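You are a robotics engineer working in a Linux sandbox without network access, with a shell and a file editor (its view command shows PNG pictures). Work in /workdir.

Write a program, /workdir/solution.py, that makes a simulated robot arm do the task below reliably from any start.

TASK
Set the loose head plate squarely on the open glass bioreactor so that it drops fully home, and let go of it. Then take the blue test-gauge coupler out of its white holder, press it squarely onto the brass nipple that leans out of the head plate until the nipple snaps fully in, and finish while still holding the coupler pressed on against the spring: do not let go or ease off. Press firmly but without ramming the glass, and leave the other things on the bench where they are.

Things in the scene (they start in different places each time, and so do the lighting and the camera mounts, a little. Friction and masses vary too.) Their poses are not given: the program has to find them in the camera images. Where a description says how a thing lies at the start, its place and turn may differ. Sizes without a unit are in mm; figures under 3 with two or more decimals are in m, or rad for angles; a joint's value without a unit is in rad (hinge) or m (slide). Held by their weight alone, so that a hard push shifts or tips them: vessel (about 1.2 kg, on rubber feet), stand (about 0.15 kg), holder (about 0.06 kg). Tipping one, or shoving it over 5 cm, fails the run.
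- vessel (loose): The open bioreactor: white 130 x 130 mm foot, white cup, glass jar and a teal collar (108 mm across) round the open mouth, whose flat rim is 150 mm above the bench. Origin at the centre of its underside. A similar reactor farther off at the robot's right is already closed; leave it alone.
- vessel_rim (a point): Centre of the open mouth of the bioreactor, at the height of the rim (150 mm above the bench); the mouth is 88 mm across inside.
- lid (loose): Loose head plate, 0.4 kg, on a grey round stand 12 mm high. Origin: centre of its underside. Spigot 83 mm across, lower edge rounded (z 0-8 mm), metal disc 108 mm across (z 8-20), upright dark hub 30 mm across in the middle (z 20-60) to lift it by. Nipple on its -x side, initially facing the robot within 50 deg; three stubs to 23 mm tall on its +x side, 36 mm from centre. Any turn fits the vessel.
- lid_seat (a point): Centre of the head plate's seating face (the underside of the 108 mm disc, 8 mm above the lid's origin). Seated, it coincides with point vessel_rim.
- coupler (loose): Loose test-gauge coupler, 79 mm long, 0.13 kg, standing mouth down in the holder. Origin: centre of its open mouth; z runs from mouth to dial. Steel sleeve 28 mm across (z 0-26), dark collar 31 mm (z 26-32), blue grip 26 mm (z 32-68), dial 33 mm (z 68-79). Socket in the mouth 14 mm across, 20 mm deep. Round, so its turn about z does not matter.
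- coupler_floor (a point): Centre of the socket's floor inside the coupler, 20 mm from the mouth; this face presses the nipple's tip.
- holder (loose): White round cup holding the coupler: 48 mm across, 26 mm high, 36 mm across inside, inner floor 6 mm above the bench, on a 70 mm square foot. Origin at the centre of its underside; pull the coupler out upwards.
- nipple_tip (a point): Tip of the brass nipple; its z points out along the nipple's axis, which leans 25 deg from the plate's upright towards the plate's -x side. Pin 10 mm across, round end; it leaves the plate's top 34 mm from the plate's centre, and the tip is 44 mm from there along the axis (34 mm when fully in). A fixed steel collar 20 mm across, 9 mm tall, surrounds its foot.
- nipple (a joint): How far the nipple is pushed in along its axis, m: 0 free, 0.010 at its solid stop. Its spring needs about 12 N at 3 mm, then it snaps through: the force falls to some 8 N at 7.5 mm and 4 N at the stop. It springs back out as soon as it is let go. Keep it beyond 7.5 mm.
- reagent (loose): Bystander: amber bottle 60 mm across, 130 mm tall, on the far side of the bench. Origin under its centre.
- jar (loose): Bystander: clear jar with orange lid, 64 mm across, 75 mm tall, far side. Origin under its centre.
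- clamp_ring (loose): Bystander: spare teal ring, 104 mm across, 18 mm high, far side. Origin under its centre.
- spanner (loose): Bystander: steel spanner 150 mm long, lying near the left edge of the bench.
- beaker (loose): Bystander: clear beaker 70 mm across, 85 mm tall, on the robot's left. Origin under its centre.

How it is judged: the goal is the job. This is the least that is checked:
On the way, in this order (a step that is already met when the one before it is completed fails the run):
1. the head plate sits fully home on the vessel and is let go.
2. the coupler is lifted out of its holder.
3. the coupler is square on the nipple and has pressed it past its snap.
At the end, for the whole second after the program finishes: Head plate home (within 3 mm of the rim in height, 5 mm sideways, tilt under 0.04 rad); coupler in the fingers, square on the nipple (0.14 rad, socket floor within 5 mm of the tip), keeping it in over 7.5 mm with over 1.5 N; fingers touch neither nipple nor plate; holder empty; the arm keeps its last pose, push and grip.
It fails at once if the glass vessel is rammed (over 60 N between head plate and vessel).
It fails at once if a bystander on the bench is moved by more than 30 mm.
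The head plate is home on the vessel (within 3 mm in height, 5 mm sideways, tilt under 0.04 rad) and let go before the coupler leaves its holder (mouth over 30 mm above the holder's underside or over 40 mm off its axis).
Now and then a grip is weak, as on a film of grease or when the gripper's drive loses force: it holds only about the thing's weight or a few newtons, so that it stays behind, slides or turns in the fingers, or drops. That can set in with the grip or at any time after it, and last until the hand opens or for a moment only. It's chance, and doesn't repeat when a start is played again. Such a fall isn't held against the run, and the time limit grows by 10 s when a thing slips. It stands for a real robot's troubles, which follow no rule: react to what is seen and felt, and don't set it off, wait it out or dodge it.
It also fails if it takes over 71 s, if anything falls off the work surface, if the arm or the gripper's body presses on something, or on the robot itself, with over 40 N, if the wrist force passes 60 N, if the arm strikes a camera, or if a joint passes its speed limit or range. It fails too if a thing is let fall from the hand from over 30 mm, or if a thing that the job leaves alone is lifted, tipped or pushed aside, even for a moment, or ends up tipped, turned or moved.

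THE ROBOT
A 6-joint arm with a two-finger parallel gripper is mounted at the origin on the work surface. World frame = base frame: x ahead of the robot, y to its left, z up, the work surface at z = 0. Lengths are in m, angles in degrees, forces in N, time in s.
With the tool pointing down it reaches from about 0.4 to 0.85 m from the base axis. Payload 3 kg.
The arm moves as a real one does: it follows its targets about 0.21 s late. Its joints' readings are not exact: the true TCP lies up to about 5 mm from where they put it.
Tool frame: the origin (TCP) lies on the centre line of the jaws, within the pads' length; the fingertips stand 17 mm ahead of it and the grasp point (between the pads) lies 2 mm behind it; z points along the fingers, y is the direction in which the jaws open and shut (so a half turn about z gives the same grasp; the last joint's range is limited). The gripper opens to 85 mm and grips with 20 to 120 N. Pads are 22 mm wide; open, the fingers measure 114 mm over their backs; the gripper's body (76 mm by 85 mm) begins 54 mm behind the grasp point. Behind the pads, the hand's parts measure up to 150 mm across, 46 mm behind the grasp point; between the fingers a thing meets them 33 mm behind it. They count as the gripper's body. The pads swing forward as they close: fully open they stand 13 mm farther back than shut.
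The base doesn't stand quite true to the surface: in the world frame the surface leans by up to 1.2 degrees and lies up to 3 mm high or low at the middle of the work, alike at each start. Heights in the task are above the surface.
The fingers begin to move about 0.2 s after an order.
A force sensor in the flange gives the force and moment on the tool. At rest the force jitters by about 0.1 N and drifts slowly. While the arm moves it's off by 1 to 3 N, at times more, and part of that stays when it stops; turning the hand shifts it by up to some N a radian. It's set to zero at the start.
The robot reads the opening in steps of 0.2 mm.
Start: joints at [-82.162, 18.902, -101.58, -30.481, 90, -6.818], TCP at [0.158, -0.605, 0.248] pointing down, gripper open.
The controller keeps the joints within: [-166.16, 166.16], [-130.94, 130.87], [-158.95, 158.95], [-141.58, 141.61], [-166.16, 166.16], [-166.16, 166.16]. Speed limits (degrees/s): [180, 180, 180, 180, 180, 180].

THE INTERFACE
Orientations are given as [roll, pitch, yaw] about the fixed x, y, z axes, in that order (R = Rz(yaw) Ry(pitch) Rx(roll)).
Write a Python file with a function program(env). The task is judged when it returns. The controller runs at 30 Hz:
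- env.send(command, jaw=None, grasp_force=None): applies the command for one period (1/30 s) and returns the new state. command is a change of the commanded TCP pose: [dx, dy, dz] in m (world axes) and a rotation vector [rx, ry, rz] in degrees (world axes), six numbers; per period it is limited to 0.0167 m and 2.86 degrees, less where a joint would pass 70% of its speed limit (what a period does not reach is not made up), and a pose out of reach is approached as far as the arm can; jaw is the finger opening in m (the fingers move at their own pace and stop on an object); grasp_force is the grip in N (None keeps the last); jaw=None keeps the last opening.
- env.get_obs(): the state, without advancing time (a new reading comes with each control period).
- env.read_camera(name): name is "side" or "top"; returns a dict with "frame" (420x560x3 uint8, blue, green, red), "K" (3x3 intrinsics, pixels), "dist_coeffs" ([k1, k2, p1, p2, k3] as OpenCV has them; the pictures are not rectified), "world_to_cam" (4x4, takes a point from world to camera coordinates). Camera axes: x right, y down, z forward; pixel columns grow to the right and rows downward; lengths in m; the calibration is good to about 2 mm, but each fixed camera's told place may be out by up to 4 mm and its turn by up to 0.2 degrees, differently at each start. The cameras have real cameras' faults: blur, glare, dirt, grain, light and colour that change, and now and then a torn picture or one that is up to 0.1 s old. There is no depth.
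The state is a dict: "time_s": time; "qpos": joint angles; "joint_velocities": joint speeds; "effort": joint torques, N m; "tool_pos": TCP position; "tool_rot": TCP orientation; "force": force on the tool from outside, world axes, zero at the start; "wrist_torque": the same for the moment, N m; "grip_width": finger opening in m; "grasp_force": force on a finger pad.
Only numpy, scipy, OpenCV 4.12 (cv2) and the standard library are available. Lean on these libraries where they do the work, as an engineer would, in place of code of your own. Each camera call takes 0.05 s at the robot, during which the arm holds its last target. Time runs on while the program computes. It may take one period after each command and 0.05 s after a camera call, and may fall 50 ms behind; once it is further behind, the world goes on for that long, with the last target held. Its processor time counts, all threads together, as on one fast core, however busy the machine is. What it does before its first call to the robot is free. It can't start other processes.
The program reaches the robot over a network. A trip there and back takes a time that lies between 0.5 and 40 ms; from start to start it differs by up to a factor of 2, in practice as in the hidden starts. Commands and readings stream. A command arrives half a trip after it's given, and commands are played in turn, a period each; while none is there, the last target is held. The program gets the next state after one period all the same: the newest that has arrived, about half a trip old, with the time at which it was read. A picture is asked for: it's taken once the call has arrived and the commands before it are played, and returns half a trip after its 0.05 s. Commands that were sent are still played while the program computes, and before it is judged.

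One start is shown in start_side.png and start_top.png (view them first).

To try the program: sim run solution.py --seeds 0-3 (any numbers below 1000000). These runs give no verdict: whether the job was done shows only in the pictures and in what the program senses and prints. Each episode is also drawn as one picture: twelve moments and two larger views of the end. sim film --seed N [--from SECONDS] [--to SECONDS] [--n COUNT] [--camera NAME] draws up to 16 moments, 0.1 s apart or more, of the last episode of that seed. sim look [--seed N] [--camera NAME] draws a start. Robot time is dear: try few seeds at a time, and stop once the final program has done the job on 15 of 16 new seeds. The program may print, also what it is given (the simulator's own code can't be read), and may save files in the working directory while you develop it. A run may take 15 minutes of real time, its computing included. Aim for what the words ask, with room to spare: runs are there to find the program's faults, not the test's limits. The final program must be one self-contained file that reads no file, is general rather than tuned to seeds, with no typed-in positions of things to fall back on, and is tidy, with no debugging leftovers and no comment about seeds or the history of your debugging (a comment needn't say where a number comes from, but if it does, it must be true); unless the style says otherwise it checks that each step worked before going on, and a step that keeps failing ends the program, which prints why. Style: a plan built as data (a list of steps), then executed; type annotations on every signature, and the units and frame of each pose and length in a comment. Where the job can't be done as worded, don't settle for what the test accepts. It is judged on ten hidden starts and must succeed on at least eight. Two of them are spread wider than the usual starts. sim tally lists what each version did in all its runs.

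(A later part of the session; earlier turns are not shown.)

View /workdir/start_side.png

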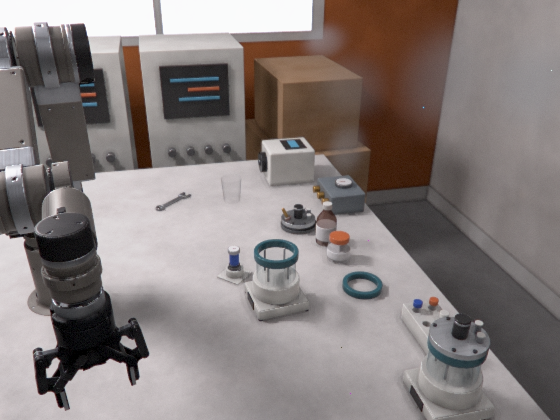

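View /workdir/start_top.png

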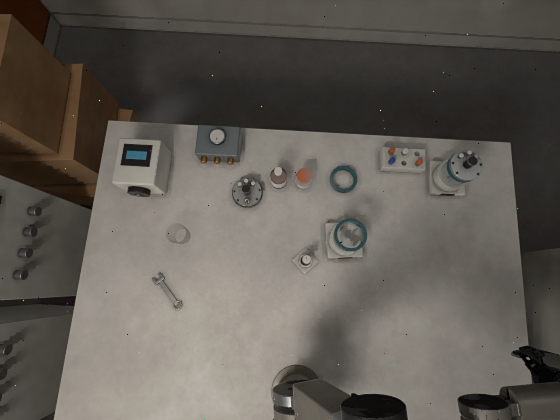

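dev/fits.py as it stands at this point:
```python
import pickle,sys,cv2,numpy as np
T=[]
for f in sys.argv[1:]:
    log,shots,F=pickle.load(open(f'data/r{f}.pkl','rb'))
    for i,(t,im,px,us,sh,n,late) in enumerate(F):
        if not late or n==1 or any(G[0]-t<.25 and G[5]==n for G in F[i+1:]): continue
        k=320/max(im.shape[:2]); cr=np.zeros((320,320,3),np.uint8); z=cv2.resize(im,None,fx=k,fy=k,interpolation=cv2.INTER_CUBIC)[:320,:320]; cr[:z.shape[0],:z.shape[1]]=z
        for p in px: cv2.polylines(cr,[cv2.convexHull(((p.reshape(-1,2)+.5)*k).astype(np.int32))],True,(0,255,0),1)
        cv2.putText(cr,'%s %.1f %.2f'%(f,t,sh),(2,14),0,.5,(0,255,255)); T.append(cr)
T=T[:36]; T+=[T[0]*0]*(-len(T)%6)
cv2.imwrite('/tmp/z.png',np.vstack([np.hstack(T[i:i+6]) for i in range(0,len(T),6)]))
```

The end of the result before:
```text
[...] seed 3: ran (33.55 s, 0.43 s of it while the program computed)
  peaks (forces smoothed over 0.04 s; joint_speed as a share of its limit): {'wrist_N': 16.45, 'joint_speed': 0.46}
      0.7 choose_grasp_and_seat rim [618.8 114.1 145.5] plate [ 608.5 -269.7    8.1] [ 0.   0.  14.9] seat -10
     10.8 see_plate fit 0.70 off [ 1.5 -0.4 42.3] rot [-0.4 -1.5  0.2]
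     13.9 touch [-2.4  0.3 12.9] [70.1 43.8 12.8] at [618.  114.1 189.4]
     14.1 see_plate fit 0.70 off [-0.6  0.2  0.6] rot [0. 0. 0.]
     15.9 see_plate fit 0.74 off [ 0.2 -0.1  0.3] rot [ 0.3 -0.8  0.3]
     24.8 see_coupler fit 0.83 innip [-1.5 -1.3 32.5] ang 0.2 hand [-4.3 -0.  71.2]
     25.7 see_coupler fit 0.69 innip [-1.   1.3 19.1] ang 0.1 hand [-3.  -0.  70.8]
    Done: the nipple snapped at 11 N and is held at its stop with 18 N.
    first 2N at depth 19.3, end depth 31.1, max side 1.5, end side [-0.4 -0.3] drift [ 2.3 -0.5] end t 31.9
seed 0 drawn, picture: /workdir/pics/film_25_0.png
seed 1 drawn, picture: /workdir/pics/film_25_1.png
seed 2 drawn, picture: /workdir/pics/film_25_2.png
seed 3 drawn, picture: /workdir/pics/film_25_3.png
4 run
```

```bash
cd /workdir; python3 dev/fits.py 0 1 2 3; python3 - <<'E'
import pickle,numpy as np
np.set_printoptions(precision=2,suppress=True,linewidth=200)
log=pickle.load(open('data/r1.pkl','rb'))[0]
for k,(c,j,o) in enumerate(log):
    t=o['time_s']
    if (16.8<t<26.2 or 30<t<39.2) and k%5==0: print('%.2f'%t,(o['tool_pos']*1e3).round(1),o['force'].round(1),o['wrist_torque'],round(o['grip_width']*1e3,1),round(o['grasp_force']))
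E
```

View /tmp/z.png

View /workdir/pics/film_25_1.png

```text
16.86 [ 471.8 -170.8  190.6] [-9.3  2.8 -3.1] [ 0.02  0.03 -0.  ] 28.4 74
17.02 [ 471.8 -170.8  189.2] [-9.7  2.5 -1.8] [0.07 0.05 0.01] 28.4 74
17.19 [ 471.8 -171.1  187.8] [-9.1 -1.  -2.7] [-0.98  0.04  0.02] 28.4 74
17.36 [ 471.8 -171.1  187.3] [-8.5 -1.9 -1.7] [-1.   -0.07  0.03] 28.4 74
17.77 [ 471.8 -171.1  187.3] [-8.9 -2.  -2. ] [-1.   -0.07  0.02] 28.4 74
17.93 [ 471.8 -171.1  187.3] [-8.8 -1.5 -2.1] [-0.98 -0.06  0.03] 28.4 74
18.10 [ 471.8 -171.1  187.3] [-7.7 -2.2 -1.2] [-1.04 -0.15  0.02] 28.4 74
18.27 [ 470.9 -170.6  186.3] [-7.6 -2.  -3. ] [-0.97 -0.2   0.05] 28.4 73
18.43 [ 470.8 -170.5  187.2] [-8.8 -2.2 -3.9] [-1.   -0.11  0.04] 28.4 73
18.60 [ 471.  -169.8  187.7] [-8.6 -1.7 -4.2] [-1.   -0.15  0.02] 28.4 73
18.77 [ 471.3 -169.2  188.1] [-9.6 -2.2 -3.4] [-1.11  0.19  0.06] 28.4 72
18.93 [ 471.6 -168.4  188.3] [-10.   -3.2  -2.2] [-1.12  0.23  0.06] 28.4 72
19.10 [ 472.  -167.4  188.5] [-10.   -2.9  -2.5] [-1.13  0.23  0.05] 28.4 71
19.27 [ 472.4 -166.3  188.6] [-10.1  -3.6  -2.4] [-1.13  0.23  0.05] 28.4 71
19.43 [ 472.8 -165.2  188.7] [-10.   -3.2  -2.3] [-1.11  0.24  0.05] 28.4 70
19.60 [ 473.2 -164.2  188.9] [-10.5  -3.4  -1.9] [-1.19  0.3   0.06] 28.4 73
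19.77 [ 473.5 -163.5  188.9] [-8.6 -2.4 -4.1] [-1.   -0.17  0.06] 28.4 73
19.93 [ 473.6 -163.3  188.9] [-9.4 -2.  -3.1] [-0.87  0.    0.07] 28.4 73
20.10 [ 473.6 -163.3  188.9] [-9.3 -2.  -3.7] [-0.88  0.    0.07] 28.4 73
20.27 [ 473.6 -163.3  188.9] [-9.3 -1.8 -3.5] [-0.88 -0.    0.07] 28.4 73
20.43 [ 473.5 -163.3  188.9] [-9.4 -2.  -3.5] [-0.88 -0.    0.07] 28.4 73
20.60 [ 473.6 -163.4  189. ] [-10.6  -1.   -5.2] [-0.69  0.11  0.06] 28.4 73
20.77 [ 475.2 -164.1  189.1] [-9.4  2.1 -2.9] [0.01 0.03 0.02] 28.4 73
20.93 [ 474.4 -163.7  185.5] [-10.    0.9  -1.3] [-0.32  0.16  0.02] 28.4 74
21.10 [ 474.2 -163.7  183.3] [-13.   -3.3   4.3] [-0.94  0.71  0.02] 28.4 73
21.27 [ 474.5 -163.9  183. ] [-12.4  -2.1   7. ] [-0.63  0.78  0.03] 28.4 74
21.43 [ 474.5 -163.9  183. ] [-13.1  -1.8   7.3] [-0.64  0.78  0.03] 28.4 74
21.85 [ 474.5 -163.9  183. ] [-12.8  -1.9   7.1] [-0.63  0.77  0.03] 28.4 74
22.02 [ 474.5 -163.8  183. ] [-12.9  -1.8   6.9] [-0.64  0.77  0.02] 28.4 74
22.18 [ 474.2 -163.7  182.6] [-8.5 -3.7  8. ] [-1.13 -0.04  0.01] 28.4 75
22.35 [ 474.1 -163.6  182.4] [-8.  -4.7  8.4] [-1.23 -0.08  0.03] 28.4 75
22.52 [ 474.  -163.6  182.4] [-8.1 -4.8  8. ] [-1.26 -0.1   0.02] 28.4 76
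22.68 [ 474.  -163.6  182.4] [-7.9 -4.8  8.2] [-1.27 -0.1   0.03] 28.4 76
22.85 [ 474.  -163.6  182.4] [-7.9 -5.   7.8] [-1.27 -0.1   0.02] 28.4 76
23.02 [ 474.  -163.6  182.4] [-7.9 -4.5  8. ] [-1.27 -0.1   0.03] 28.4 76
23.18 [ 474.  -163.6  182.4] [-8.1 -4.7  8. ] [-1.25 -0.1   0.02] 28.4 76
23.35 [ 473.9 -164.1  182.3] [-8.2  3.9  7.1] [ 0.33 -0.09 -0.04] 28.4 75
23.52 [ 473.9 -164.1  182.4] [-7.8  3.4  6.8] [ 0.22 -0.07 -0.05] 28.4 75
23.68 [ 473.9 -164.   182.4] [-8.3  3.7  6.7] [ 0.23 -0.07 -0.03] 28.4 75
23.85 [ 473.9 -164.   182.4] [-8.   3.3  7. ] [ 0.22 -0.07 -0.04] 28.4 75
24.02 [ 473.9 -164.   182.4] [-8.   3.7  6.8] [ 0.22 -0.07 -0.04] 28.4 75
24.18 [ 473.9 -164.1  182.3] [-8.2  3.5  6.9] [ 0.22 -0.08 -0.05] 28.4 75
24.35 [ 473.9 -164.1  182.3] [-8.2  3.4  7.5] [ 0.22 -0.07 -0.04] 28.4 75
24.52 [ 473.9 -164.1  182.3] [-8.2  3.8  6.7] [ 0.22 -0.07 -0.04] 28.4 75
24.68 [ 473.9 -164.1  182.4] [-8.1  3.5  7.1] [ 0.23 -0.07 -0.05] 28.4 75
24.85 [ 473.9 -164.1  182.4] [-8.5  2.4 -1.3] [0.1  0.03 0.  ] 28.4 75
25.02 [ 474.4 -164.3  181.7] [-9.   3.8  8.4] [ 0.39  0.12 -0.02] 28.4 77
25.18 [ 474.4 -164.2  180.1] [-8.9  4.4  9. ] [ 0.39  0.08 -0.01] 28.4 80
25.35 [ 474.3 -164.2  178.3] [-8.7  2.9  6.5] [ 0.16 -0.01 -0.02] 28.6 74
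25.52 [ 474.3 -164.2  176.6] [-9.4  3.3  7.3] [ 0.18  0.06 -0.01] 28.6 75
25.68 [ 475.1 -164.6  176.4] [-12.7   4.7  20.1] [ 0.82  0.73 -0.01] 28.7 75
25.85 [ 475.1 -164.6  176.4] [-12.2   5.1  19.7] [ 0.82  0.73 -0.02] 28.7 74
30.12 [447.6  35.8 133.9] [-7.6  0.4  0.2] [ 0.    0.04 -0.03] 62.0 0
30.28 [447.2  35.8 107.3] [-7.3  0.   0.2] [ 0.    0.04 -0.04] 62.0 0
30.45 [446.7  35.9  92.8] [-6.5  0.5 -0. ] [ 0.01  0.05 -0.03] 62.0 0
30.62 [446.   35.9  87.4] [-7.  -0.1  0.9] [ 0.01  0.04 -0.04] 62.0 0
30.78 [445.5  36.3  85.5] [-7.4  0.5  0.8] [ 0.01  0.03 -0.03] 62.0 0
30.95 [445.2  36.5  84.8] [-6.8  0.1  0.4] [-0.    0.04 -0.03] 62.0 0
31.12 [445.2  36.5  83.8] [-7.   0.2  0.3] [ 0.    0.04 -0.03] 62.0 0
31.28 [445.1  36.5  81.9] [-7.2 -0.2  0.7] [-0.    0.04 -0.03] 62.0 0
31.45 [445.1  36.5  80. ] [-7.7 -0.1  0.8] [ 0.    0.03 -0.02] 62.0 0
31.62 [445.1  36.5  78. ] [-7.5  0.5  0.4] [-0.01  0.04 -0.04] 62.0 0
31.78 [445.1  36.5  76. ] [-7.3  0.5  0.6] [ 0.    0.04 -0.04] 62.0 0
31.95 [445.1  36.5  74. ] [-7.4  0.6  0.3] [ 0.    0.03 -0.04] 62.0 0
32.12 [445.1  36.5  72.9] [-7.1  0.3  0.1] [ 0.    0.03 -0.03] 62.0 0
32.28 [445.1  36.5  72.6] [-7.2  0.3  0.3] [ 0.    0.03 -0.03] 60.6 0
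32.45 [445.1  36.5  72.6] [-7.  -0.   0.8] [-0.03  0.   -0.03] 42.1 0
32.62 [445.1  36.5  72.6] [-7.2 -0.1  1.2] [-0.07 -0.03 -0.03] 34.6 0
32.78 [445.4  36.5  72.9] [-8.5  0.7  8.1] [ 0.19  0.21 -0.02] 30.2 78
32.95 [445.4  36.4  72.9] [-8.4  0.8  8.3] [ 0.2   0.21 -0.02] 30.2 78
33.12 [445.4  36.5  72.9] [-8.3  0.9  8. ] [ 0.19  0.21 -0.02] 30.2 78
33.28 [445.5  36.4  73.5] [-6.7 -0.  -1.1] [ 0.01  0.02 -0.02] 30.1 79
33.45 [443.9  36.6  81. ] [-6.5  0.5 -1.4] [ 0.02  0.02 -0.04] 30.1 79
33.62 [441.8  36.7  92.1] [-6.8  0.4 -1.4] [-0.01 -0.01 -0.03] 30.1 79
33.78 [441.9  36.7 101. ] [-7.   0.3 -1.5] [ 0.01  0.02 -0.04] 30.1 79
33.95 [443.7  36.6 105.5] [-7.3 -0.2 -1.7] [ 0.02  0.02 -0.03] 30.1 79
34.12 [444.4  36.5 111. ] [-7.8  0.5 -2.6] [ 0.01  0.02 -0.03] 30.1 79
34.28 [445.   36.5 130.6] [-8.  -0.1 -2.5] [ 0.02  0.03 -0.03] 30.1 79
34.45 [446.2  36.4 166.3] [-6.5  0.7 -2.4] [ 0.01  0.03 -0.03] 30.1 79
34.62 [447.1  36.3 211.6] [-7.3  0.3 -0.4] [ 0.01  0.03 -0.04] 30.1 79
34.78 [447.1  36.3 256.5] [-7.9 -0.5 -1.3] [ 0.01  0.03 -0.03] 30.1 79
34.95 [446.1  36.4 290. ] [-7.1 -0.5 -0.9] [ 0.    0.03 -0.03] 30.1 79
35.12 [445.3  36.5 305.2] [-7.  -0.2 -0.9] [ 0.    0.03 -0.03] 30.1 79
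35.28 [446.1  36.4 309.8] [-7.3 -0.1 -2. ] [ 0.01  0.03 -0.03] 30.1 79
35.45 [448.9  35.3 313.4] [-7.5  0.8 -0.6] [ 0.02  0.04 -0.04] 30.1 79
35.62 [453.7  30.5 313.8] [-6.4 -0.3 -0.9] [ 0.01  0.02 -0.03] 30.1 79
35.78 [460.4  23.3 313.9] [-5.6 -1.  -0.3] [ 0.01 -0.   -0.04] 30.1 79
35.95 [468.6  14.1 314. ] [-5.6 -0.7  0.5] [ 0.02 -0.03 -0.05] 30.1 79
36.12 [478.    2.8 314.1] [-5.1 -1.2 -1.4] [ 0.02 -0.07 -0.04] 30.1 79
36.28 [488.2 -10.2 314.3] [-2.5  0.5 -2.2] [ 0.02 -0.11 -0.03] 30.1 79
36.45 [498.7 -24.9 314.4] [-1.5 -0.5 -0.5] [ 0.03 -0.15 -0.01] 30.1 79
36.62 [509.2 -40.9 314.5] [-0.7  0.4 -2.3] [ 0.05 -0.19 -0.  ] 30.1 79
36.78 [519.3 -57.7 314.6] [ 2.1  1.2 -3.2] [ 0.05 -0.25  0.03] 30.1 79
36.95 [528.7 -74.9 314.7] [ 1.9  2.2 -2.1] [ 0.05 -0.28  0.04] 30.1 79
37.12 [537.1 -91.9 314.8] [ 3.   3.1 -4.6] [ 0.07 -0.31  0.08] 30.1 79
37.28 [ 544.3 -108.1  314.8] [ 3.2  4.7 -3.5] [ 0.08 -0.35  0.08] 30.1 79
37.45 [ 550.4 -122.9  314.9] [ 4.2  5.7 -2.8] [ 0.08 -0.37  0.1 ] 30.1 79
37.62 [ 555.2 -135.7  314.9] [ 4.5  7.7 -3.4] [ 0.1  -0.39  0.11] 30.1 79
37.78 [ 558.8 -146.1  314.9] [ 3.8  7.6 -4. ] [ 0.09 -0.41  0.11] 30.1 79
37.95 [ 561.2 -153.5  314.9] [ 2.6  7.8 -3.7] [ 0.09 -0.42  0.11] 30.1 79
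38.12 [ 562.5 -158.2  314.4] [ 2.7  7.8 -3.3] [ 0.1  -0.42  0.11] 30.1 79
38.28 [ 562.3 -161.4  310.2] [ 4.3  7.4 -2.8] [ 0.11 -0.37  0.11] 30.1 79
38.45 [ 562.8 -163.1  297.2] [ 3.4  8.9 -3.9] [ 0.09 -0.45  0.11] 30.1 79
38.62 [ 562.4 -163.5  288.8] [ 3.8  7.8 -4. ] [ 0.1  -0.45  0.1 ] 30.1 79
39.03 [ 562.3 -163.6  286. ] [ 3.5  7.9 -3.5] [ 0.09 -0.44  0.1 ] 30.1 79
```

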